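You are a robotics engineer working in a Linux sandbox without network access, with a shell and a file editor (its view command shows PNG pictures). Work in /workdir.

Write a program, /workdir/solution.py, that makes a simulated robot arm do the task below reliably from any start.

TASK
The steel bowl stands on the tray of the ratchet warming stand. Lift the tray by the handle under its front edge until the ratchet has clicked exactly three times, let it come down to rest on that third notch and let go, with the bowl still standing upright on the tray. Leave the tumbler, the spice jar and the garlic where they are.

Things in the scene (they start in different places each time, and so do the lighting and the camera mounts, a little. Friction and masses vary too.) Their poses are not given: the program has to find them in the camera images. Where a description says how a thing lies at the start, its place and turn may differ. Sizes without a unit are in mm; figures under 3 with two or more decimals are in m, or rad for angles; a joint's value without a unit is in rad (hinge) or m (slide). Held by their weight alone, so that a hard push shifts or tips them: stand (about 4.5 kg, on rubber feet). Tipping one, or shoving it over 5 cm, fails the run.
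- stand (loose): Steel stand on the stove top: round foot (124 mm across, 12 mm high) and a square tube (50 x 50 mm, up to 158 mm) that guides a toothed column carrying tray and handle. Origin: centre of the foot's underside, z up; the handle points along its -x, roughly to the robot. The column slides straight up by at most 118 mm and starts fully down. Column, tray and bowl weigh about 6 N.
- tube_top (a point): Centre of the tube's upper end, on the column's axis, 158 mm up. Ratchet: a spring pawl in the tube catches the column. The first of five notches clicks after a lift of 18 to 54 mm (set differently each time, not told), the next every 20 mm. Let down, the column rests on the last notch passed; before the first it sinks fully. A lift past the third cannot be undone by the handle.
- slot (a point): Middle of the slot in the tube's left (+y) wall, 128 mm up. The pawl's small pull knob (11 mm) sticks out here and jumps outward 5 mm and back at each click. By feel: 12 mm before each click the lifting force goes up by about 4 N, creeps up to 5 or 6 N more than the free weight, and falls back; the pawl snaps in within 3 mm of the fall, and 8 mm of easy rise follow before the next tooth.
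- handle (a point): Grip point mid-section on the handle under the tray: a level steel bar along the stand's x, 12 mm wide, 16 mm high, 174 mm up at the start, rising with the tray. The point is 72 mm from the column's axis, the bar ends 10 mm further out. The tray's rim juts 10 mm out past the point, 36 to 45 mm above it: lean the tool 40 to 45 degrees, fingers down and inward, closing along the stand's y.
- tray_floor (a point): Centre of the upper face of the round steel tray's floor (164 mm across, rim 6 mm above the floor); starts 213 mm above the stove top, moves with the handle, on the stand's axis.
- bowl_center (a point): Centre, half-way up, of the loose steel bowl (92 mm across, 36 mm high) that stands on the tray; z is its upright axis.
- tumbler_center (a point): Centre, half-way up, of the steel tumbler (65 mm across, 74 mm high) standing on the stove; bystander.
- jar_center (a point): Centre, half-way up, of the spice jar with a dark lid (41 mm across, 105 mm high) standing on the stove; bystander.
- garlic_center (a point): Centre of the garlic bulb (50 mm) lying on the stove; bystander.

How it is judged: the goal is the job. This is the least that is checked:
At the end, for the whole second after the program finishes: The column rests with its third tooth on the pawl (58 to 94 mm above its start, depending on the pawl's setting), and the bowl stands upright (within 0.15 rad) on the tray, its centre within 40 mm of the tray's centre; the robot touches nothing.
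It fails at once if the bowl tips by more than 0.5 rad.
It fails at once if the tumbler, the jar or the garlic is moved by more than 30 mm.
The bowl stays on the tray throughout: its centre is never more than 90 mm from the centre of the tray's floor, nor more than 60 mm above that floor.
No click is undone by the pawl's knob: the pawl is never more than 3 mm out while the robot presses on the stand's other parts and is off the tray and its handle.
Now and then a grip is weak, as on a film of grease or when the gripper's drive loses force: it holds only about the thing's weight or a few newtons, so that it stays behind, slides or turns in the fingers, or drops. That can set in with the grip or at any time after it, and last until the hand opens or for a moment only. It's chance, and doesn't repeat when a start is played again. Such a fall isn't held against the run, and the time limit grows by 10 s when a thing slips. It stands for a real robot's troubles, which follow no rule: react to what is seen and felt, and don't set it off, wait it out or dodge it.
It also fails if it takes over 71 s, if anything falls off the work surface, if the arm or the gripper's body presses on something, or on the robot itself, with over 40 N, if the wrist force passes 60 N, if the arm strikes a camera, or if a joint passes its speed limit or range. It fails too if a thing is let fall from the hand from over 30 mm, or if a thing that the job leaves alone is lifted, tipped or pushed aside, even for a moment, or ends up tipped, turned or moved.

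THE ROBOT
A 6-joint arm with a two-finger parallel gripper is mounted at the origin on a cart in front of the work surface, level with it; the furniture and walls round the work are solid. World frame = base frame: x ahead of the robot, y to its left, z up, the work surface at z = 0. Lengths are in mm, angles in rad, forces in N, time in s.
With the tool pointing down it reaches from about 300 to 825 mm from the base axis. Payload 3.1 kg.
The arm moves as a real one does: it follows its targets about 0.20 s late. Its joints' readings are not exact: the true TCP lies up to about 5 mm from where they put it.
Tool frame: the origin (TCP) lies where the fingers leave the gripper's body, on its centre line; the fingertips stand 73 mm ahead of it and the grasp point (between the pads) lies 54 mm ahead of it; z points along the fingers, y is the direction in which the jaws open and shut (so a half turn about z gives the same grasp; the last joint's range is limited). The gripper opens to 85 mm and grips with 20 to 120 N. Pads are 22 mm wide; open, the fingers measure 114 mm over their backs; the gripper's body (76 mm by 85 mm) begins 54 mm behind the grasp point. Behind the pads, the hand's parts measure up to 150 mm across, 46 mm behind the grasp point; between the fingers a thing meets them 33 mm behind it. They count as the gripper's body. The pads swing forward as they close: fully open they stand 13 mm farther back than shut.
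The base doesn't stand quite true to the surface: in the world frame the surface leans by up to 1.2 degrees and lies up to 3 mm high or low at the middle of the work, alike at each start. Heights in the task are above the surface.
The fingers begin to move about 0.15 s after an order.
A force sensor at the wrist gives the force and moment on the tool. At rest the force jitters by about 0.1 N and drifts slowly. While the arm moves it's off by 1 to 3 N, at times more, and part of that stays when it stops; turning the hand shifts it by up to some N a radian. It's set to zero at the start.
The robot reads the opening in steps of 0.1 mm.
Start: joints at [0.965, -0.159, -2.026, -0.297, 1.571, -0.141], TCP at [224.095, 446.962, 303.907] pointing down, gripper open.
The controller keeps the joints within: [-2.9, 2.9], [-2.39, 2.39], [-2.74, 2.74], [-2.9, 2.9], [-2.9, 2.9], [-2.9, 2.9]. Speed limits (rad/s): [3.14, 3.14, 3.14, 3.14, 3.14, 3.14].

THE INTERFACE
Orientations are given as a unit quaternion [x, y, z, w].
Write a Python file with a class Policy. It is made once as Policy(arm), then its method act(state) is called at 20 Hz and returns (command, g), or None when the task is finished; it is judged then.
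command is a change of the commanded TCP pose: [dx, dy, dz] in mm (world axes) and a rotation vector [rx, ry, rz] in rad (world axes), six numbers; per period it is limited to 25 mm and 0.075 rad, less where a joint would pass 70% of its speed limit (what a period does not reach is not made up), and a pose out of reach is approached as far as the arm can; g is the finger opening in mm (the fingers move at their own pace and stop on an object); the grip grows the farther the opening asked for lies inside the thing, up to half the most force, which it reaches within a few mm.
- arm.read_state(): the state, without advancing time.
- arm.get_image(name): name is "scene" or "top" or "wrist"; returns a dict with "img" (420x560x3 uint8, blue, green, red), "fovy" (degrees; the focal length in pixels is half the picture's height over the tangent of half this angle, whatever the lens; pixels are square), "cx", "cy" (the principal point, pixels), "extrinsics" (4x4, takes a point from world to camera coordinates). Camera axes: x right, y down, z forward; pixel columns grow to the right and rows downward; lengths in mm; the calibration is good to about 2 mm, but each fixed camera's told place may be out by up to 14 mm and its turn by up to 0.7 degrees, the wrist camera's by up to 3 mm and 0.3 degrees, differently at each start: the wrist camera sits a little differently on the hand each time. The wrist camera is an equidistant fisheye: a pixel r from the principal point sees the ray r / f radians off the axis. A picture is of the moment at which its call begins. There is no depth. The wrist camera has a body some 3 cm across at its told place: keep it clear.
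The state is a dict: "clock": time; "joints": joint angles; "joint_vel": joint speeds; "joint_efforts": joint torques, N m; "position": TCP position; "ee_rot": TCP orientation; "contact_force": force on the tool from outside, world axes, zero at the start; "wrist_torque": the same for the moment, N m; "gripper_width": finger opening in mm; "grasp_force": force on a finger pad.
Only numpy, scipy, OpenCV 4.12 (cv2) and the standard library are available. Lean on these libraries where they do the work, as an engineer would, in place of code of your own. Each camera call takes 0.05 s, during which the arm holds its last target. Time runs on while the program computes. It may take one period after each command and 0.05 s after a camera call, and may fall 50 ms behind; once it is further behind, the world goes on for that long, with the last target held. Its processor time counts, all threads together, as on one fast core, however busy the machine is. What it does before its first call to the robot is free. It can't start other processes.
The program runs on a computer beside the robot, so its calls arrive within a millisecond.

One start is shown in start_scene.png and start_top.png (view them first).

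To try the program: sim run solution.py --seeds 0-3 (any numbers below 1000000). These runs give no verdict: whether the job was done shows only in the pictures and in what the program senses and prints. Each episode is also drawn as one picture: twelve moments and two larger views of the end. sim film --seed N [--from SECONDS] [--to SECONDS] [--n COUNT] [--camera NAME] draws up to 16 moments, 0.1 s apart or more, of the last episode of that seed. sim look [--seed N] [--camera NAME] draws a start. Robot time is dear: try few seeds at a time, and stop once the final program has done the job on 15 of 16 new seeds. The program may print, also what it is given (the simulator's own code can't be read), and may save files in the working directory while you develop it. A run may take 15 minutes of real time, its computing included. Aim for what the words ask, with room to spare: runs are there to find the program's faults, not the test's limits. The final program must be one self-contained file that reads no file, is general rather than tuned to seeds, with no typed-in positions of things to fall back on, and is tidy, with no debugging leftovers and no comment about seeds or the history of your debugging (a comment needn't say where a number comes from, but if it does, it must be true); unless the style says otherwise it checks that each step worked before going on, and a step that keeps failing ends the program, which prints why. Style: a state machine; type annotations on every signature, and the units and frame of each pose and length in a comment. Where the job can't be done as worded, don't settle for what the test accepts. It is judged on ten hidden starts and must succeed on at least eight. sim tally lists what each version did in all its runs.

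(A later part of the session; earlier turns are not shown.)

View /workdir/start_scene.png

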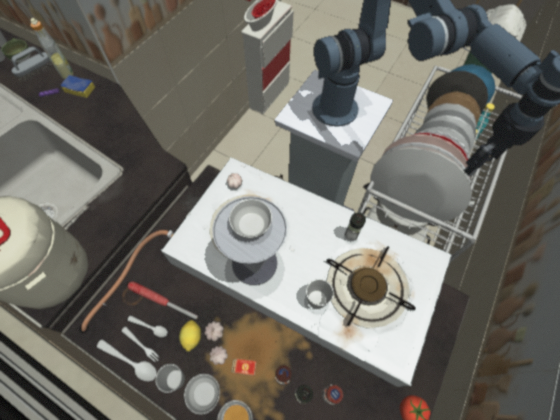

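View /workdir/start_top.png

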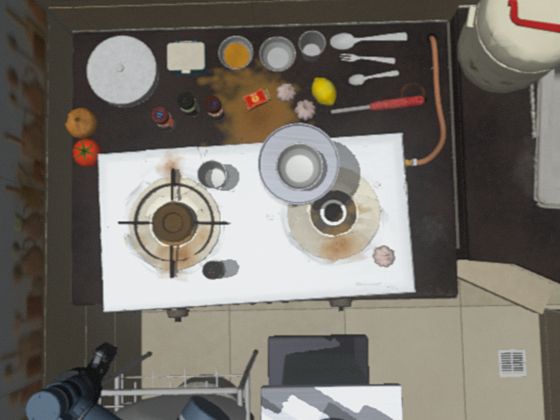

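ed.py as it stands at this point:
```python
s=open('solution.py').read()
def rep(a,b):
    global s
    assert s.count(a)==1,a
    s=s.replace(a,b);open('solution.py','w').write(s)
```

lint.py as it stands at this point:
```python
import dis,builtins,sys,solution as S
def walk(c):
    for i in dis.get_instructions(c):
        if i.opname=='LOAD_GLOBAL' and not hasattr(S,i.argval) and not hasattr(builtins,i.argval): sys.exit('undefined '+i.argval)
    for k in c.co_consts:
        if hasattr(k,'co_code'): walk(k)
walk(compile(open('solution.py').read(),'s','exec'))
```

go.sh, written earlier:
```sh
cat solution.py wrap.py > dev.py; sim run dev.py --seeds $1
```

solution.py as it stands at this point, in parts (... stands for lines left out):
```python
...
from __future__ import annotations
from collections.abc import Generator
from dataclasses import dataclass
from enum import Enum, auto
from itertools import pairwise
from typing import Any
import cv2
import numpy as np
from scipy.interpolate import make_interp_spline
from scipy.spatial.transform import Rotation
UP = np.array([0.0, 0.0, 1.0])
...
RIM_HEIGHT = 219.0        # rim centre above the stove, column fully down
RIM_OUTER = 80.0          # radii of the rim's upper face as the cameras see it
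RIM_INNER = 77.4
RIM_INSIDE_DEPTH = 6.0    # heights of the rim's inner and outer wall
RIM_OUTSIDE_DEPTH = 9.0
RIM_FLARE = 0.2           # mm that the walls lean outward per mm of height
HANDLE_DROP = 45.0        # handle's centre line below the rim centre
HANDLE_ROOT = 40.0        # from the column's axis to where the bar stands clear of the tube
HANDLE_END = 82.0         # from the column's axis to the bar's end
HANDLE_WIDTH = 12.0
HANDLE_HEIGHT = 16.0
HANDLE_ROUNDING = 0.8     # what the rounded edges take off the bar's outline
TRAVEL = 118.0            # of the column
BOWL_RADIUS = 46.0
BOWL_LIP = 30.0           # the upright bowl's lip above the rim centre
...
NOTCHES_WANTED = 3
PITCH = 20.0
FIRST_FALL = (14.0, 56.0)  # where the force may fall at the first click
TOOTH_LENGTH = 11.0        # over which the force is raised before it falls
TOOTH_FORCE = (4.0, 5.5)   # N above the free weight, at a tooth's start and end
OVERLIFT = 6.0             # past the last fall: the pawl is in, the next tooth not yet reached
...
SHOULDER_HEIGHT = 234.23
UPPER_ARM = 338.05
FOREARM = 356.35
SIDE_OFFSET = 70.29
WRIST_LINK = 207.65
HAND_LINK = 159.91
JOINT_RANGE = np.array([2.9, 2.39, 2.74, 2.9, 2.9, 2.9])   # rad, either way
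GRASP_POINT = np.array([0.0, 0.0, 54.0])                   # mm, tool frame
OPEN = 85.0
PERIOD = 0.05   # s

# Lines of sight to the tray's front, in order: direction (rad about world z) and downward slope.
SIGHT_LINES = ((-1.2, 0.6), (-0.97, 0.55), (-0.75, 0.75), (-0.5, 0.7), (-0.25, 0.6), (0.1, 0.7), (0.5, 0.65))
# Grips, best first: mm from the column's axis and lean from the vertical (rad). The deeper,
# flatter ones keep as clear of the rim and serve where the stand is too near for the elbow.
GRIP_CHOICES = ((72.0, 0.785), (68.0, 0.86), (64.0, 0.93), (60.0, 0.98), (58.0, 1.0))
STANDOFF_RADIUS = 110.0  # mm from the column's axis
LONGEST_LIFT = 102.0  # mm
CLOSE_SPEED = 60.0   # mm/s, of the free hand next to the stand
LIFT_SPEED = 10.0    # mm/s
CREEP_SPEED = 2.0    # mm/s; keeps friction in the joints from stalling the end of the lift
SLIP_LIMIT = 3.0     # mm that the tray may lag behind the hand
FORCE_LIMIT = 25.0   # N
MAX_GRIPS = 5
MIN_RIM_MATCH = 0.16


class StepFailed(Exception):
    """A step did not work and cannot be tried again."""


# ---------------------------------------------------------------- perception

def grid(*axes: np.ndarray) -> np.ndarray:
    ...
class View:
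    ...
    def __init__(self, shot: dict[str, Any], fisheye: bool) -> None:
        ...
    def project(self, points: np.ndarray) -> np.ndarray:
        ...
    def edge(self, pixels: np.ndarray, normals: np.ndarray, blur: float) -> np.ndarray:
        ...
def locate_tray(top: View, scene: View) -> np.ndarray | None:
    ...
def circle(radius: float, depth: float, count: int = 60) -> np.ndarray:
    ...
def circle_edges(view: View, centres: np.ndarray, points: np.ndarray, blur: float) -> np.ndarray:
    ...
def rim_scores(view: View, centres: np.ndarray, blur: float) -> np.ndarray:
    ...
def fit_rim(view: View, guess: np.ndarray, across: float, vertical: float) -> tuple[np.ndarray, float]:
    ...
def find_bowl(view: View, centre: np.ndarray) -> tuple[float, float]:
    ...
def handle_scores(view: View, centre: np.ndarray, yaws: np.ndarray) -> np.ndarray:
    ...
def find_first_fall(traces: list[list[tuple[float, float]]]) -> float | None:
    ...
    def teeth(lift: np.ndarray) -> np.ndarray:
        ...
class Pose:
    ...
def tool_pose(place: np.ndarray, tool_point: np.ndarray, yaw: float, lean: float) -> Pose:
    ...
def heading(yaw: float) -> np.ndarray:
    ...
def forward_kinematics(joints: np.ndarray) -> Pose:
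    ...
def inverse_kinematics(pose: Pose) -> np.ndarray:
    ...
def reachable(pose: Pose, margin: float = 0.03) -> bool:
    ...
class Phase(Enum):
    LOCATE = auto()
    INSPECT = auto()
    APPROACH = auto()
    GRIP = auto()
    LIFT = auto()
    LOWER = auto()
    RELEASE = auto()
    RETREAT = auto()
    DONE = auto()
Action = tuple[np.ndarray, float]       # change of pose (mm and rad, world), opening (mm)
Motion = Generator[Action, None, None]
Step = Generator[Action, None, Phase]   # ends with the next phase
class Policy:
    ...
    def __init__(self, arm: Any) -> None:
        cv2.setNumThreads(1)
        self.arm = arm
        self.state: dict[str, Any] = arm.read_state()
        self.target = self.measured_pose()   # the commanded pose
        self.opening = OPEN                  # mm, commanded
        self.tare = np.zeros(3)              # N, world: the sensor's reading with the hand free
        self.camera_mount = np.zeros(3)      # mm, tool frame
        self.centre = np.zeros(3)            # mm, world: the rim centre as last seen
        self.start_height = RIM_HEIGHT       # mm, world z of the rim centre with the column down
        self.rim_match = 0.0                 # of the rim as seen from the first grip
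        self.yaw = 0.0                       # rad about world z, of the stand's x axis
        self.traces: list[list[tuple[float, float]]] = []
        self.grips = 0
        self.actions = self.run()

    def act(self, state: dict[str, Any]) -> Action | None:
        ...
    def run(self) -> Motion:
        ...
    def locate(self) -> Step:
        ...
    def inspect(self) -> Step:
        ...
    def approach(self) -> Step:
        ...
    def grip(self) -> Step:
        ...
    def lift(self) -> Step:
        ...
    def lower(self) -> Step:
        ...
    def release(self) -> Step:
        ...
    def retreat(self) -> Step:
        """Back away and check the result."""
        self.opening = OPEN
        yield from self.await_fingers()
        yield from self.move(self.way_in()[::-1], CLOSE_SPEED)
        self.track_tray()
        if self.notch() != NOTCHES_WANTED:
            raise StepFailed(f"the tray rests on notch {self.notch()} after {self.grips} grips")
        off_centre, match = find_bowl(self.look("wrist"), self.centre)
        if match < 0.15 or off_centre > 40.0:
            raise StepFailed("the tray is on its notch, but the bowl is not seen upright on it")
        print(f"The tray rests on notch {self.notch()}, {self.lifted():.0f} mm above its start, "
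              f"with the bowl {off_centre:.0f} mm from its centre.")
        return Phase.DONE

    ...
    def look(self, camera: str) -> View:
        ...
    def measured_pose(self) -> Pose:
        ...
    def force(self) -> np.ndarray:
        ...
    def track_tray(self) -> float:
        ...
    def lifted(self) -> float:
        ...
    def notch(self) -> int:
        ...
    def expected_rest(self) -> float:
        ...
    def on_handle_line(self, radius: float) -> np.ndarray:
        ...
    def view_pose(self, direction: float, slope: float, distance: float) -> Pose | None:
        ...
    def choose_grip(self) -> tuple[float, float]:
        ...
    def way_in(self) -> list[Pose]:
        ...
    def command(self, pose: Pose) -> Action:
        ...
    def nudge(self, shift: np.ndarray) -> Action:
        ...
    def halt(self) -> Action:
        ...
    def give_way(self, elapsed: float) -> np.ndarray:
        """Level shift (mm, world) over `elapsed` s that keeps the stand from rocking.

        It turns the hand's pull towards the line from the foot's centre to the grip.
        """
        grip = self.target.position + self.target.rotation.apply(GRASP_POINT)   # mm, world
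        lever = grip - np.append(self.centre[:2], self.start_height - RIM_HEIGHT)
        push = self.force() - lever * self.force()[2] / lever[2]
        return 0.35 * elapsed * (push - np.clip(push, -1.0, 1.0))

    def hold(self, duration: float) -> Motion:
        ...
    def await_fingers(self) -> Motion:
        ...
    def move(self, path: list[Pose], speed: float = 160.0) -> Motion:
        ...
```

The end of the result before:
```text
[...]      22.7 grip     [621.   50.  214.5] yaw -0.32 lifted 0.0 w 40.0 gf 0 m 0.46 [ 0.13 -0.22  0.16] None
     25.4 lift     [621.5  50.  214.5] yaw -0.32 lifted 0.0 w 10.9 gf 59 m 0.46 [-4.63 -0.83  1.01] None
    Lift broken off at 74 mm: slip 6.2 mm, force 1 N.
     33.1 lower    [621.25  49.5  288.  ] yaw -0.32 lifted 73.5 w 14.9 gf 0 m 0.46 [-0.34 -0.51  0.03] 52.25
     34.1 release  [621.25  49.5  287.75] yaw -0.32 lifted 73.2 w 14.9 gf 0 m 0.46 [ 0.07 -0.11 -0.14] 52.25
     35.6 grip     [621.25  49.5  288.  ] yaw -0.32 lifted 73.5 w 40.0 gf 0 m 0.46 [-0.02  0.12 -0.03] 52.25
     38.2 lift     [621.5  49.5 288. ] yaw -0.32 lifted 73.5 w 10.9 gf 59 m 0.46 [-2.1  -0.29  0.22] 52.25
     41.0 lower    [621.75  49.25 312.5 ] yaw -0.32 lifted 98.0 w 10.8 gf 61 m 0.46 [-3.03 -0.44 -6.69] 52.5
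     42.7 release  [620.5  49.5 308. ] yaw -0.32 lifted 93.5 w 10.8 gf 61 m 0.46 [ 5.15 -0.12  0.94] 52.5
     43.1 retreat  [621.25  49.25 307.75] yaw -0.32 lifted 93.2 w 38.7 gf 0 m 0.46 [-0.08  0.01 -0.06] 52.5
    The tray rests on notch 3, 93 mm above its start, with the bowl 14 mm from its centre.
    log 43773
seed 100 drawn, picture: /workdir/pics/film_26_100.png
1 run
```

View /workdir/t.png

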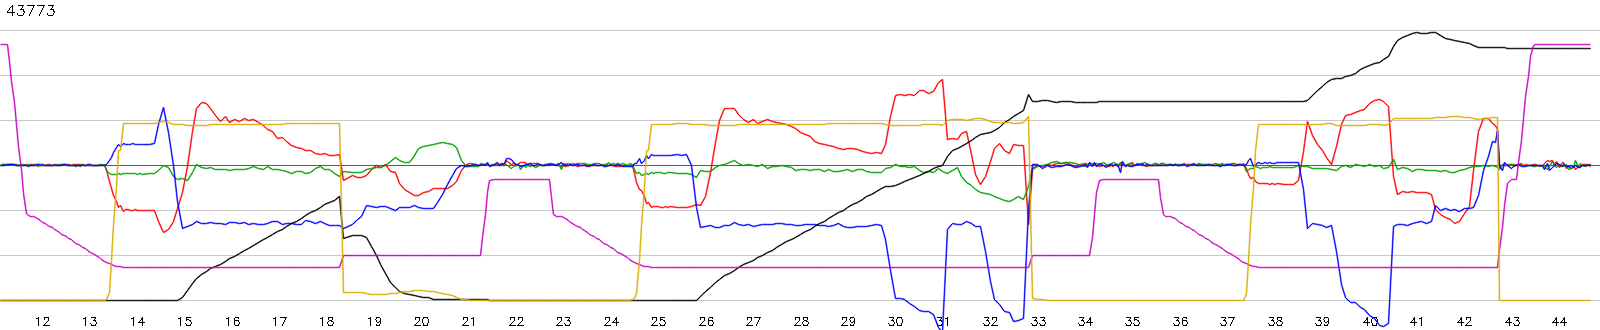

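```bash
cd /workdir; python3 - <<'E'
import ed
from ed import rep
rep('''mm above its start, "
              f"with the bowl''','''mm above its start "
              f"(first click at {find_first_fall(self.traces):.0f} mm), with the bowl''')
s=ed.s
rep(s[s.index('STANDOFF_RADIUS ='):s.index('class StepFailed')],'''STANDOFF_RADIUS = 110.0   # mm from the column's axis to the grasp point, clear of the handle
LONGEST_LIFT = 102.0      # mm
CLOSE_SPEED = 60.0        # mm/s, of the free hand next to the stand
LIFT_SPEED = 10.0         # mm/s
CREEP_SPEED = 2.0         # mm/s; keeps friction in the joints from stalling the end of the lift
SLIP_LIMIT = 3.0          # mm that the tray may lag behind the hand
FORCE_LIMIT = 28.0        # N
MAX_GRIPS = 5
MIN_RIM_MATCH = 0.16


''')
rep("        cv2.setNumThreads(1)\n","        cv2.setNumThreads(1)   # the processor time of all threads counts\n")
rep('''self.start_height - RIM_HEIGHT)
        push = self.force() - lever * self.force()[2] / lever[2]
''','''self.start_height - RIM_HEIGHT)   # mm, world axes
        push = self.force() - lever * self.force()[2] / lever[2]   # N, world, level
''')
E
python3 lint.py; sed -n '22,90p;322,700p' solution.py; awk 'length>120' solution.py
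```

```text

UP = np.array([0.0, 0.0, 1.0])

# The stand, mm. The "rim centre" is the centre of the upper face of the tray's rim.
RIM_HEIGHT = 219.0        # rim centre above the stove, column fully down
RIM_OUTER = 80.0          # radii of the rim's upper face as the cameras see it
RIM_INNER = 77.4
RIM_INSIDE_DEPTH = 6.0    # heights of the rim's inner and outer wall
RIM_OUTSIDE_DEPTH = 9.0
RIM_FLARE = 0.2           # mm that the walls lean outward per mm of height
HANDLE_DROP = 45.0        # handle's centre line below the rim centre
HANDLE_ROOT = 40.0        # from the column's axis to where the bar stands clear of the tube
HANDLE_END = 82.0         # from the column's axis to the bar's end
HANDLE_WIDTH = 12.0
HANDLE_HEIGHT = 16.0
HANDLE_ROUNDING = 0.8     # what the rounded edges take off the bar's outline
TRAVEL = 118.0            # of the column
BOWL_RADIUS = 46.0
BOWL_LIP = 30.0           # the upright bowl's lip above the rim centre

# The ratchet, in mm of lift above the column's start.
NOTCHES_WANTED = 3
PITCH = 20.0
FIRST_FALL = (14.0, 56.0)  # where the force may fall at the first click
TOOTH_LENGTH = 11.0        # over which the force is raised before it falls
TOOTH_FORCE = (4.0, 5.5)   # N above the free weight, at a tooth's start and end
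OVERLIFT = 6.0             # past the last fall: the pawl is in, the next tooth not yet reached

# The arm, mm.
SHOULDER_HEIGHT = 234.23
UPPER_ARM = 338.05
FOREARM = 356.35
SIDE_OFFSET = 70.29
WRIST_LINK = 207.65
HAND_LINK = 159.91
JOINT_RANGE = np.array([2.9, 2.39, 2.74, 2.9, 2.9, 2.9])   # rad, either way
GRASP_POINT = np.array([0.0, 0.0, 54.0])                   # mm, tool frame
OPEN = 85.0
PERIOD = 0.05   # s

# Lines of sight to the tray's front, in order: direction (rad about world z) and downward slope.
SIGHT_LINES = ((-1.2, 0.6), (-0.97, 0.55), (-0.75, 0.75), (-0.5, 0.7), (-0.25, 0.6), (0.1, 0.7), (0.5, 0.65))
# Grips, best first: mm from the column's axis and lean from the vertical (rad). The deeper,
# flatter ones keep as clear of the rim and serve where the stand is too near for the elbow.
GRIP_CHOICES = ((72.0, 0.785), (68.0, 0.86), (64.0, 0.93), (60.0, 0.98), (58.0, 1.0))
STANDOFF_RADIUS = 110.0   # mm from the column's axis to the grasp point, clear of the handle
LONGEST_LIFT = 102.0      # mm
CLOSE_SPEED = 60.0        # mm/s, of the free hand next to the stand
LIFT_SPEED = 10.0         # mm/s
CREEP_SPEED = 2.0         # mm/s; keeps friction in the joints from stalling the end of the lift
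SLIP_LIMIT = 3.0          # mm that the tray may lag behind the hand
FORCE_LIMIT = 28.0        # N
MAX_GRIPS = 5
MIN_RIM_MATCH = 0.16


class StepFailed(Exception):
    """A step did not work and cannot be tried again."""


# ---------------------------------------------------------------- perception

def grid(*axes: np.ndarray) -> np.ndarray:
    """All combinations of the axes' values, with the coordinates in the last dimension."""
    return np.stack(np.meshgrid(*axes, indexing="ij"), axis=-1)


class View:
    """One calibrated picture."""
Motion = Generator[Action, None, None]
Step = Generator[Action, None, Phase]   # ends with the next phase


class Policy:
    """Runs the phases; each is a generator that yields one action per period."""

    def __init__(self, arm: Any) -> None:
        cv2.setNumThreads(1)   # the processor time of all threads counts
        self.arm = arm
        self.state: dict[str, Any] = arm.read_state()
        self.target = self.measured_pose()   # the commanded pose
        self.opening = OPEN                  # mm, commanded
        self.tare = np.zeros(3)              # N, world: the sensor's reading with the hand free
        self.camera_mount = np.zeros(3)      # mm, tool frame
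        self.centre = np.zeros(3)            # mm, world: the rim centre as last seen
        self.start_height = RIM_HEIGHT       # mm, world z of the rim centre with the column down
        self.rim_match = 0.0                 # of the rim as seen from the first grip
        self.yaw = 0.0                       # rad about world z, of the stand's x axis
        self.traces: list[list[tuple[float, float]]] = []
        self.grips = 0
        self.actions = self.run()

    def act(self, state: dict[str, Any]) -> Action | None:
        self.state = state
        return next(self.actions, None)

    def run(self) -> Motion:
        steps = {Phase.LOCATE: self.locate, Phase.INSPECT: self.inspect, Phase.APPROACH: self.approach,
                 Phase.GRIP: self.grip, Phase.LIFT: self.lift, Phase.LOWER: self.lower,
                 Phase.RELEASE: self.release, Phase.RETREAT: self.retreat}
        phase = Phase.LOCATE
        try:
            while phase is not Phase.DONE:
                phase = yield from steps[phase]()
        except StepFailed as reason:
            print(f"Stopped in {phase.name}: {reason}.")

    # ---- phases

    def locate(self) -> Step:
        """Find the tray roughly, then rise to a height at which the hand clears everything."""
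        centre = locate_tray(self.look("top"), self.look("scene"))
        if centre is None:
            raise StepFailed("the fixed cameras show no tray")
        self.centre = centre
        pose = self.measured_pose()
        self.camera_mount = pose.rotation.inv().apply(self.look("wrist").origin - pose.position)
        yield from self.move([Pose(pose.position + 30.0 * UP, pose.rotation)])
        return Phase.INSPECT

    def inspect(self) -> Step:
        """Look under the tray from several sides until one yaw of the handle stands out."""
        yaws = np.arctan2(self.centre[1], self.centre[0]) + np.arange(-0.9, 0.9, 0.01)
        scores = []
        clear = False
        for direction, slope in SIGHT_LINES:
            pose = self.view_pose(direction, slope, 165.0 if scores else 195.0)
            if pose is None:
                continue
            yield from self.move([pose])
            view = self.look("wrist")
            centre, match = fit_rim(view, self.centre, *((8.0, 6.0) if scores else (32.0, 14.0)))
            if match < 1.5 * MIN_RIM_MATCH:   # from here the whole rim should show
                continue
            self.centre = centre
            scores.append(handle_scores(view, centre, yaws))
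            total = np.sum(scores, axis=0)
            self.yaw = float(yaws[total.argmax()])
            clear = total.max() > total[np.abs(yaws - self.yaw) > 0.12].max() + 20.0
            if clear and len(scores) >= 4:
                break
        if not clear:
            raise StepFailed("the wrist camera could not make out the tray and its handle")
        return Phase.APPROACH

    def approach(self) -> Step:
        """Stop in front of the handle, measure the tray from there and put the fingers round the bar."""
        yield from self.move(self.way_in()[:1])
        self.centre, match = fit_rim(self.look("wrist"), self.centre, 4.0, 4.0)
        if match < MIN_RIM_MATCH:
            raise StepFailed("the tray is not where it was seen")
        self.start_height = self.centre[2]
        yield from self.move(self.way_in()[1:], CLOSE_SPEED)
        return Phase.GRIP

    def grip(self) -> Step:
        """Close on the handle, giving way sideways to the finger that touches first."""
        self.grips += 1
        self.tare = self.state["contact_force"].copy()
        across = self.target.rotation.apply([0.0, 1.0, 0.0])
        self.opening = HANDLE_WIDTH + 16.0
        yield from self.await_fingers()
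        deadline = self.state["clock"] + 6.0
        while self.opening > HANDLE_WIDTH - 4.0 and self.state["clock"] < deadline:
            push = self.force() @ across
            if abs(push) > 1.5 and self.state["grasp_force"] < 15.0:
                yield self.nudge(0.15 * np.sign(push) * across)
            else:
                self.opening -= 0.5
                yield self.nudge(np.zeros(3))
        if self.state["clock"] < deadline:
            self.opening = 0.0
            yield from self.hold(0.4)
        match = self.track_tray()
        if not self.traces:
            self.start_height, self.rim_match = self.centre[2], match
        held = abs(self.state["gripper_width"] - HANDLE_WIDTH) < 4.0
        return Phase.LIFT if held else Phase.RELEASE

    def lift(self) -> Step:
        """Rise until just past the wanted click; break off if the handle slips or sticks."""
        trace: list[tuple[float, float]] = []
        self.traces.append(trace)
        hand_above_tray = self.state["position"][2] - self.centre[2]   # mm
        highest = self.lifted() + 1.0   # mm; below this the weight is still coming on
        clock = self.state["clock"] - PERIOD
        while True:
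            self.track_tray()
            slip = self.state["position"][2] - self.centre[2] - hand_above_tray
            if abs(slip) > SLIP_LIMIT or np.linalg.norm(self.force()) > FORCE_LIMIT:
                print(f"Lift broken off at {self.lifted():.0f} mm: slip {slip:.1f} mm, "
                      f"force {np.linalg.norm(self.force()):.0f} N.")
                return Phase.LOWER
            if self.lifted() > highest:
                highest = self.lifted()
                trace.append((highest, -self.force()[2]))
            first_fall = find_first_fall(self.traces)
            goal = FIRST_FALL[1] if first_fall is None else first_fall + (NOTCHES_WANTED - 1) * PITCH
            under_way = self.target.position[2] - self.state["position"][2]   # mm the arm still has to follow
            remaining = goal + OVERLIFT - self.lifted()
            if remaining < 0.75:
                return Phase.LOWER
            if under_way > 14.0:
                print("Lift broken off: the arm does not follow.")
                return Phase.LOWER
            elapsed, clock = min(self.state["clock"] - clock, 2 * PERIOD), self.state["clock"]
            rise = np.clip(remaining - under_way, CREEP_SPEED * elapsed, LIFT_SPEED * elapsed)   # mm
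            yield self.nudge(rise * UP + self.give_way(elapsed))

    def lower(self) -> Step:
        """Come down until the stand bears the tray: it pushes back, or stays while the hand sinks."""
        history: list[tuple[float, float]] = []   # world z of the hand and of the tray, mm
        deadline = self.state["clock"] + 14.0
        yield self.halt()
        while self.state["clock"] < deadline:
            self.track_tray()
            hand = self.state["position"][2]
            history.append((hand, self.centre[2]))
            earlier = [tray for past, tray in history if past > hand + 3.0]
            if self.force()[2] > 0.5 or (earlier and abs(earlier[-1] - self.centre[2]) < 0.8):
                return Phase.RELEASE
            speed = np.clip(2.0 * (self.lifted() - self.expected_rest() - 2.0), 4.0, 25.0)   # mm/s
            yield self.nudge(-speed * 2 * PERIOD * UP + self.give_way(2 * PERIOD))
        raise StepFailed("the tray does not come to rest")

    def release(self) -> Step:
        """Open the hand, read the notch from the tray's height, and line up again if it is too low."""
        self.opening = HANDLE_WIDTH + 28.0
        yield self.halt()
        yield from self.await_fingers()
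        self.track_tray()
        if self.notch() >= NOTCHES_WANTED or self.grips == MAX_GRIPS:
            return Phase.RETREAT
        yield from self.move(self.way_in()[-1:], CLOSE_SPEED)
        return Phase.GRIP

    def retreat(self) -> Step:
        """Back away and check the result."""
        self.opening = OPEN
        yield from self.await_fingers()
        yield from self.move(self.way_in()[::-1], CLOSE_SPEED)
        self.track_tray()
        if self.notch() != NOTCHES_WANTED:
            raise StepFailed(f"the tray rests on notch {self.notch()} after {self.grips} grips")
        off_centre, match = find_bowl(self.look("wrist"), self.centre)
        if match < 0.15 or off_centre > 40.0:
            raise StepFailed("the tray is on its notch, but the bowl is not seen upright on it")
        print(f"The tray rests on notch {self.notch()}, {self.lifted():.0f} mm above its start "
              f"(first click at {find_first_fall(self.traces):.0f} mm), with the bowl {off_centre:.0f} mm from its centre.")
        return Phase.DONE

    # ---- sensing

    def look(self, camera: str) -> View:
        return View(self.arm.get_image(camera), fisheye=camera == "wrist")

    def measured_pose(self) -> Pose:
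        return Pose(np.array(self.state["position"]), Rotation.from_quat(self.state["ee_rot"]))

    def force(self) -> np.ndarray:
        """Force on the tool (N, world) since the hand was last free."""
        return self.state["contact_force"] - self.tare

    def track_tray(self) -> float:
        """Update the rim centre from a wrist picture and return its match."""
        for _ in range(3):
            view = self.look("wrist")
            fits = [fit_rim(view, self.centre, 2.0, 6.0)]
            if fits[0][1] < 0.8 * self.rim_match:   # it may have dropped: search the whole travel
                for height in self.start_height + np.arange(0.0, TRAVEL, 16.0):
                    fits.append(fit_rim(view, np.append(self.centre[:2], height), 4.0, 8.0))
            centre, match = max(fits, key=lambda fit: fit[1])
            if match > MIN_RIM_MATCH:
                self.centre = centre
                return match
        raise StepFailed("the wrist camera has lost the tray")

    def lifted(self) -> float:
        """Height (mm) of the tray above its start."""
        return float(self.centre[2] - self.start_height)

    def notch(self) -> int:
        """The notch on which the released tray rests, 0 if it is fully down."""
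        if self.lifted() < FIRST_FALL[0] / 2:
            return 0
        first_fall = find_first_fall(self.traces)
        return 1 if first_fall is None else 1 + round((self.lifted() - first_fall) / PITCH)

    def expected_rest(self) -> float:
        """Lift (mm) of the nearest support at or below the tray."""
        first_fall = find_first_fall(self.traces)
        if first_fall is None or self.lifted() < first_fall - 3.0:
            return 0.0
        return first_fall + PITCH * ((self.lifted() - first_fall + 3.0) // PITCH)

    # ---- poses

    def on_handle_line(self, radius: float) -> np.ndarray:
        """Point (mm, world) on the handle's centre line, `radius` mm from the column's axis."""
        return self.centre - radius * heading(self.yaw) - HANDLE_DROP * UP

    def view_pose(self, direction: float, slope: float, distance: float) -> Pose | None:
        """A reachable pose that looks under the tray's front along `direction` from `distance` mm."""
        front = self.centre - 50.0 * heading(np.arctan2(self.centre[1], self.centre[0]))   # mm, world
        camera = front + distance * (slope * UP - heading(direction))                      # mm, world
        poses = (tool_pose(camera, self.camera_mount, direction - turn, 0.9) for turn in (0.0, 0.1, 0.2, 0.3))
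        return next(filter(reachable, poses), None)

    def choose_grip(self) -> tuple[float, float]:
        """Radius (mm) and lean (rad) of the best grip from which the arm can make the whole lift."""
        rises = np.linspace(0.0, LONGEST_LIFT - self.lifted(), 8)   # mm
        for radius, lean in GRIP_CHOICES:
            places = self.on_handle_line(radius) + np.outer(rises, UP)   # mm, world
            if all(reachable(tool_pose(place, GRASP_POINT, self.yaw, lean), 0.01) for place in places):
                return radius, lean
        raise StepFailed("the lift is out of reach")

    def way_in(self) -> list[Pose]:
        """Poses along the handle's line up to the grip, leaning as far as the elbow allows at each."""
        grip_radius, grip_lean = self.choose_grip()
        leans = list(np.arange(grip_lean, 0.1, -0.02))   # the most upright last
        poses: list[Pose] = []
        for radius in np.linspace(STANDOFF_RADIUS, grip_radius, 20):
            place = self.on_handle_line(radius)   # mm, world
            while len(leans) > 1 and reachable(tool_pose(place, GRASP_POINT, self.yaw, leans[-2]), 0.003):
                passed = tool_pose(place, GRASP_POINT, self.yaw, leans.pop())
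                if poses:   # turn in small steps, so that the fingers stay clear of the rim
                    poses.append(passed)
            poses.append(tool_pose(place, GRASP_POINT, self.yaw, leans[-1]))
        if not reachable(poses[0], 0.003):
            raise StepFailed("the space in front of the handle is out of reach")
        return poses

    # ---- motion

    def command(self, pose: Pose) -> Action:
        """The action that makes `pose` the commanded pose."""
        change = np.concatenate([pose.position - self.target.position,
                                 (pose.rotation * self.target.rotation.inv()).as_rotvec()])
        self.target = pose
        return change, self.opening

    def nudge(self, shift: np.ndarray) -> Action:
        """The action that shifts the commanded pose (mm, world)."""
        return self.command(Pose(self.target.position + shift, self.target.rotation))

    def halt(self) -> Action:
        """The action that takes back the vertical travel which the arm has not yet made."""
        return self.nudge((self.state["position"][2] - self.target.position[2]) * UP)

    def give_way(self, elapsed: float) -> np.ndarray:
        """Level shift (mm, world) over `elapsed` s that keeps the stand from rocking.

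        It turns the hand's pull towards the line from the foot's centre to the grip.
        """
        grip = self.target.position + self.target.rotation.apply(GRASP_POINT)   # mm, world
        lever = grip - np.append(self.centre[:2], self.start_height - RIM_HEIGHT)   # mm, world axes
        push = self.force() - lever * self.force()[2] / lever[2]   # N, world, level
        return 0.35 * elapsed * (push - np.clip(push, -1.0, 1.0))

    def hold(self, duration: float) -> Motion:
        for _ in range(round(duration / PERIOD)):
            yield self.nudge(np.zeros(3))

    def await_fingers(self) -> Motion:
        """Wait until the free fingers have reached the commanded opening."""
        deadline = self.state["clock"] + 3.0
        while abs(self.state["gripper_width"] - self.opening) > 3.0:
            if self.state["clock"] > deadline:
                raise StepFailed("the fingers are blocked")
            yield self.nudge(np.zeros(3))

    def move(self, path: list[Pose], speed: float = 160.0) -> Motion:
        """Move the free hand along `path` at a mean `speed` (mm/s), in joint space to stay in range."""
        poses = [self.target, *path]
        joints = [inverse_kinematics(pose) for pose in poses]
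        times = [0.0]
        for (before, after), turn in zip(pairwise(poses), np.diff(joints, axis=0)):
            times.append(times[-1] + max(1e-3, np.linalg.norm(after.position - before.position) / speed,
                                         (after.rotation * before.rotation.inv()).magnitude() / 0.75,
                                         np.abs(turn).max() / 0.9))
        course = make_interp_spline(times, joints, k=1)
        for angle in np.linspace(0.0, np.pi, int(max(times[-1], 0.5) / PERIOD) + 2)[1:]:
            yield self.command(forward_kinematics(course(times[-1] * (1 - np.cos(angle)) / 2)))
            if np.linalg.norm(self.force()) > FORCE_LIMIT:
                yield self.command(self.measured_pose())
                raise StepFailed("the hand ran into something")
        yield from self.hold(0.5)
        error = np.linalg.norm(self.state["position"] - self.target.position)   # mm
        if error > 15.0:
            raise StepFailed(f"the arm stopped {error:.0f} mm from its goal")
        if error > 2.0:   # the controller's target differs from the one kept here
            self.target = self.measured_pose()
              f"(first click at {find_first_fall(self.traces):.0f} mm), with the bowl {off_centre:.0f} mm from its centre.")
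```

```bash
cd /workdir; python3 - <<'E'
from ed import rep
rep('''mm), with the bowl''','''mm), "
              f"with the bowl''')
E
python3 lint.py && sim run solution.py --seeds 200-207
```

```text
seed 200: ran (26.02 s, 0.42 s of it while the program computed)
  peaks (forces smoothed over 0.04 s; joint_speed as a share of its limit): {'wrist_N': 19.74, 'joint_speed': 0.4}
  printed:
    The tray rests on notch 3, 58 mm above its start (first click at 18 mm), with the bowl 6 mm from its centre.
seed 201: ran (29.26 s, 0.31 s of it while the program computed)
  peaks (forces smoothed over 0.04 s; joint_speed as a share of its limit): {'wrist_N': 19.54, 'joint_speed': 0.41}
  printed:
    The tray rests on notch 3, 86 mm above its start (first click at 46 mm), with the bowl 9 mm from its centre.
seed 202: ran (29.01 s, 0.21 s of it while the program computed)
  peaks (forces smoothed over 0.04 s; joint_speed as a share of its limit): {'wrist_N': 21.08, 'joint_speed': 0.42}
  printed:
    The tray rests on notch 3, 76 mm above its start (first click at 36 mm), with the bowl 6 mm from its centre.
seed 203: ran (27.82 s, 0.38 s of it while the program computed)
  peaks (forces smoothed over 0.04 s; joint_speed as a share of its limit): {'wrist_N': 19.91, 'joint_speed': 0.4}
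  printed:
    The tray rests on notch 3, 65 mm above its start (first click at 24 mm), with the bowl 8 mm from its centre.
seed 204: ran (28.39 s, 0.39 s of it while the program computed)
  peaks (forces smoothed over 0.04 s; joint_speed as a share of its limit): {'wrist_N': 20.29, 'joint_speed': 0.4}
  printed:
    The tray rests on notch 3, 75 mm above its start (first click at 35 mm), with the bowl 11 mm from its centre.
seed 205: ran (26.73 s, 0.43 s of it while the program computed)
  peaks (forces smoothed over 0.04 s; joint_speed as a share of its limit): {'wrist_N': 19.76, 'joint_speed': 0.41}
  printed:
    The tray rests on notch 3, 64 mm above its start (first click at 23 mm), with the bowl 5 mm from its centre.
seed 206: ran (28.93 s, 0.43 s of it while the program computed)
  peaks (forces smoothed over 0.04 s; joint_speed as a share of its limit): {'wrist_N': 20.21, 'joint_speed': 0.4}
  printed:
    The tray rests on notch 3, 78 mm above its start (first click at 38 mm), with the bowl 16 mm from its centre.
seed 207: ran (27.96 s, 0.41 s of it while the program computed)
  peaks (forces smoothed over 0.04 s; joint_speed as a share of its limit): {'wrist_N': 19.5, 'joint_speed': 0.4}
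  printed:
    The tray rests on notch 3, 70 mm above its start (first click at 29 mm), with the bowl 8 mm from its centre.
seed 200 drawn, picture: /workdir/pics/film_34_200.png
seed 201 drawn, picture: /workdir/pics/film_34_201.png
seed 202 drawn, picture: /workdir/pics/film_34_202.png
seed 203 drawn, picture: /workdir/pics/film_34_203.png
seed 204 drawn, picture: /workdir/pics/film_34_204.png
seed 205 drawn, picture: /workdir/pics/film_34_205.png
seed 206 drawn, picture: /workdir/pics/film_34_206.png
seed 207 drawn, picture: /workdir/pics/film_34_207.png
8 run
```

```bash
cd /workdir; sim run solution.py --seeds 208-215; sim tally | tail -8
```

View /workdir/pics/film_34_200.png

```text
seed 208: ran (27.1 s, 0.25 s of it while the program computed)
  peaks (forces smoothed over 0.04 s; joint_speed as a share of its limit): {'wrist_N': 20.13, 'joint_speed': 0.4}
  printed:
    The tray rests on notch 3, 59 mm above its start (first click at 18 mm), with the bowl 13 mm from its centre.
seed 209: ran (28.65 s, 0.5 s of it while the program computed)
  peaks (forces smoothed over 0.04 s; joint_speed as a share of its limit): {'wrist_N': 20.61, 'joint_speed': 0.41}
  printed:
    The tray rests on notch 3, 84 mm above its start (first click at 44 mm), with the bowl 10 mm from its centre.
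seed 210: ran (30.11 s, 0.36 s of it while the program computed)
  peaks (forces smoothed over 0.04 s; joint_speed as a share of its limit): {'wrist_N': 19.6, 'joint_speed': 0.39}
  printed:
    The tray rests on notch 3, 92 mm above its start (first click at 51 mm), with the bowl 10 mm from its centre.
seed 211: ran (26.54 s, 0.39 s of it while the program computed)
  peaks (forces smoothed over 0.04 s; joint_speed as a share of its limit): {'wrist_N': 19.74, 'joint_speed': 0.41}
  printed:
    The tray rests on notch 3, 61 mm above its start (first click at 20 mm), with the bowl 11 mm from its centre.
seed 212: ran (28.07 s, 0.38 s of it while the program computed)
  peaks (forces smoothed over 0.04 s; joint_speed as a share of its limit): {'wrist_N': 19.33, 'joint_speed': 0.41}
  printed:
    The tray rests on notch 3, 68 mm above its start (first click at 28 mm), with the bowl 8 mm from its centre.
seed 213: ran (28.49 s, 0.39 s of it while the program computed)
  peaks (forces smoothed over 0.04 s; joint_speed as a share of its limit): {'wrist_N': 20.42, 'joint_speed': 0.39}
  printed:
    The tray rests on notch 3, 72 mm above its start (first click at 32 mm), with the bowl 6 mm from its centre.
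seed 214: ran (8.9 s, 0.35 s of it while the program computed)
  peaks (forces smoothed over 0.04 s; joint_speed as a share of its limit): {'wrist_N': 0.63, 'joint_speed': 0.38}
  printed:
    Stopped in APPROACH: the lift is out of reach.
seed 215: ran (29.87 s, 0.37 s of it while the program computed)
  peaks (forces smoothed over 0.04 s; joint_speed as a share of its limit): {'wrist_N': 20.74, 'joint_speed': 0.4}
  printed:
    The tray rests on notch 3, 84 mm above its start (first click at 44 mm), with the bowl 13 mm from its centre.
seed 208 drawn, picture: /workdir/pics/film_42_208.png
seed 209 drawn, picture: /workdir/pics/film_42_209.png
seed 210 drawn, picture: /workdir/pics/film_42_210.png
seed 211 drawn, picture: /workdir/pics/film_42_211.png
seed 212 drawn, picture: /workdir/pics/film_42_212.png
seed 213 drawn, picture: /workdir/pics/film_42_213.png
seed 214 drawn, picture: /workdir/pics/film_42_214.png
seed 215 drawn, picture: /workdir/pics/film_42_215.png
8 run
version 3, probe2.py: 5 runs, on seeds 2-6; peak wrist force 1 N, highest fall 0 mm, largest shift of a thing to be left alone 0 mm
version 4, dev.py: 1 runs, on seeds 3; peak wrist force 19 N, highest fall 0 mm, largest shift of a thing to be left alone 0 mm
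version 5, dev.py: 4 runs, on seeds 5-6,11,33; peak wrist force 20 N, highest fall 0 mm, largest shift of a thing to be left alone 0 mm
version 6, dev.py: 6 runs, on seeds 11,33,100-103; peak wrist force 1 N, highest fall 0 mm, largest shift of a thing to be left alone 0 mm
version 7, dev.py: 4 runs, on seeds 11,33,100-101; peak wrist force 21 N, highest fall 0 mm, largest shift of a thing to be left alone 0 mm
version 8, dev.py: 2 runs, on seeds 11,102; peak wrist force 20 N, highest fall 0 mm, largest shift of a thing to be left alone 0 mm
version 9, dev.py: 1 runs, on seeds 100; peak wrist force 20 N, highest fall 5 mm, largest shift of a thing to be left alone 0 mm
version 10, solution.py as it stands: 16 runs, on seeds 200-215; peak wrist force 21 N, highest fall 0 mm, largest shift of a thing to be left alone 0 mm
```

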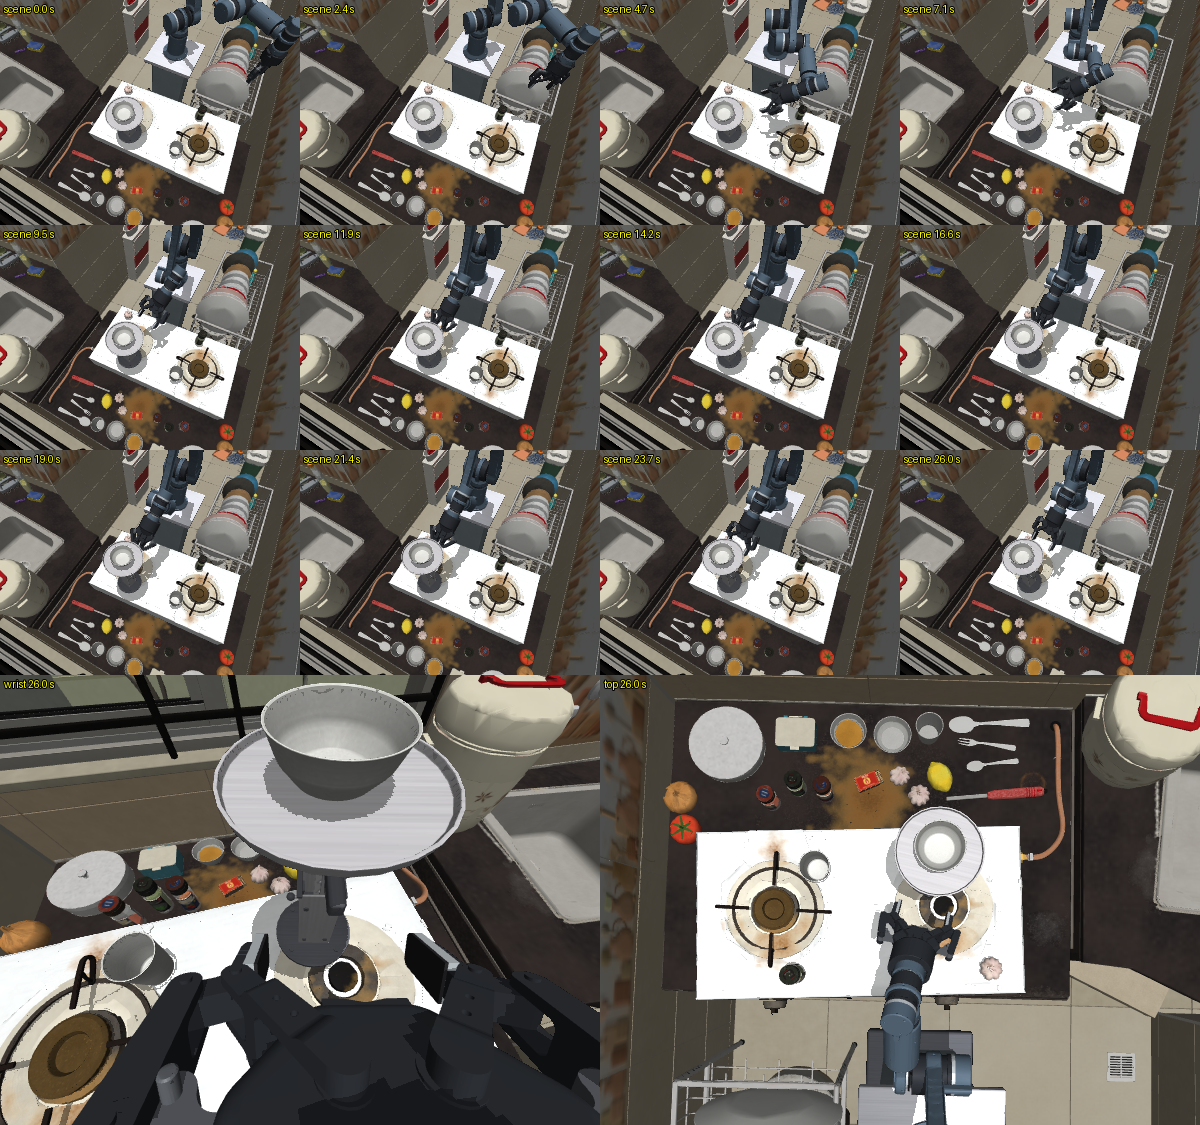

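View /workdir/pics/film_42_214.png

```bash
cd /workdir; python3 -c "
import cv2,glob,numpy as np
im=[cv2.resize(cv2.imread(glob.glob(f'pics/film_*_{s}.png')[0])[675:,:600],(400,300)) for s in range(200,216)]
cv2.imwrite('pics/ends.png',np.vstack([np.hstack(im[i:i+4]) for i in range(0,16,4)]))"
mkdir -p dev; mv d probe*.py common.py fit.py vis.py tv.py tr.py survey.py wrap.py inj.py col.py old.py ed.py lint.py plot.py dev.py go.sh out.txt t.png s.png dev/; rm -rf __pycache__; ls; sim tally | tail -1
```

View /workdir/pics/ends.png

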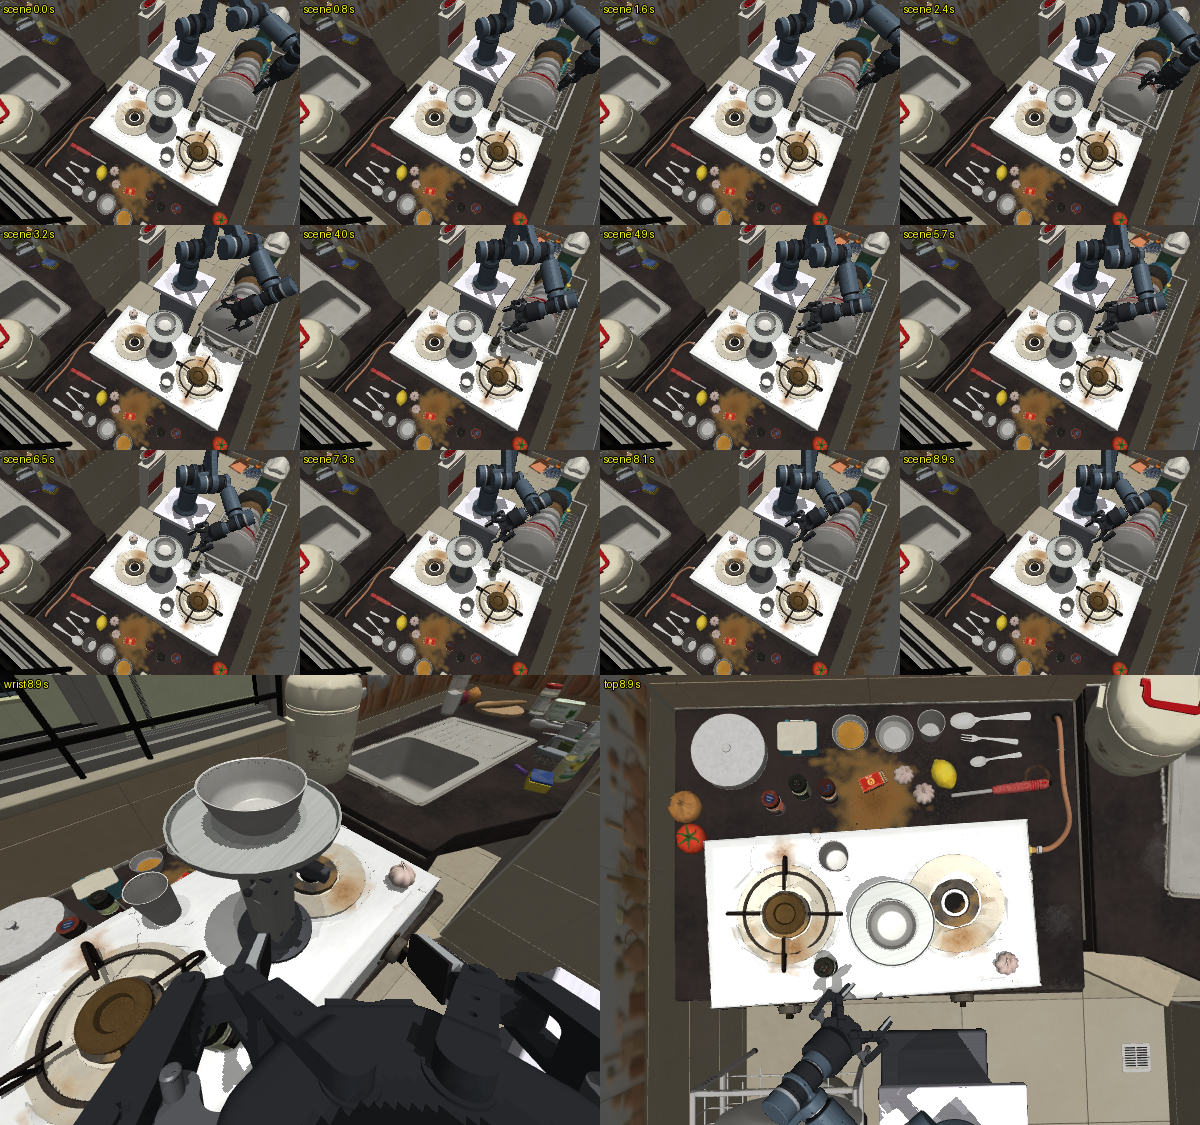

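```text
dev
pics
solution.py
start_scene.png
start_top.png
version 10, solution.py as it stands: 16 runs, on seeds 200-215; peak wrist force 21 N, highest fall 0 mm, largest shift of a thing to be left alone 0 mm
```

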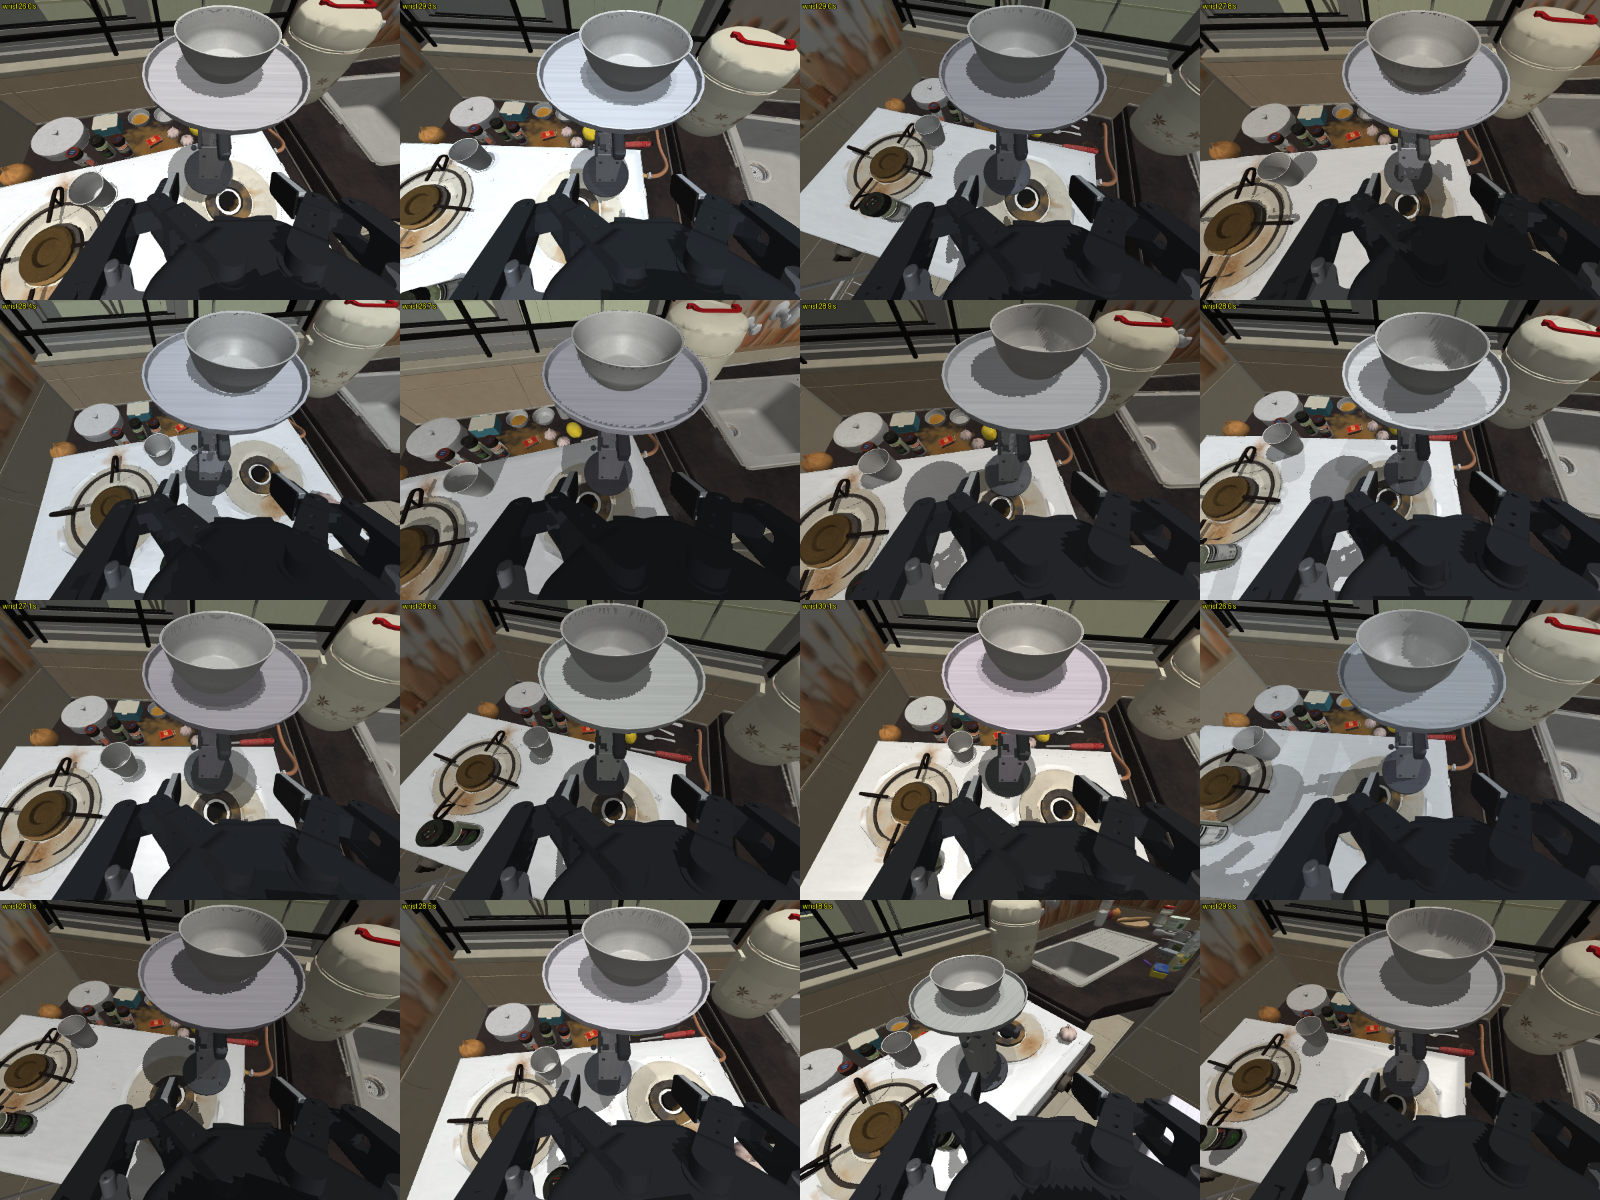

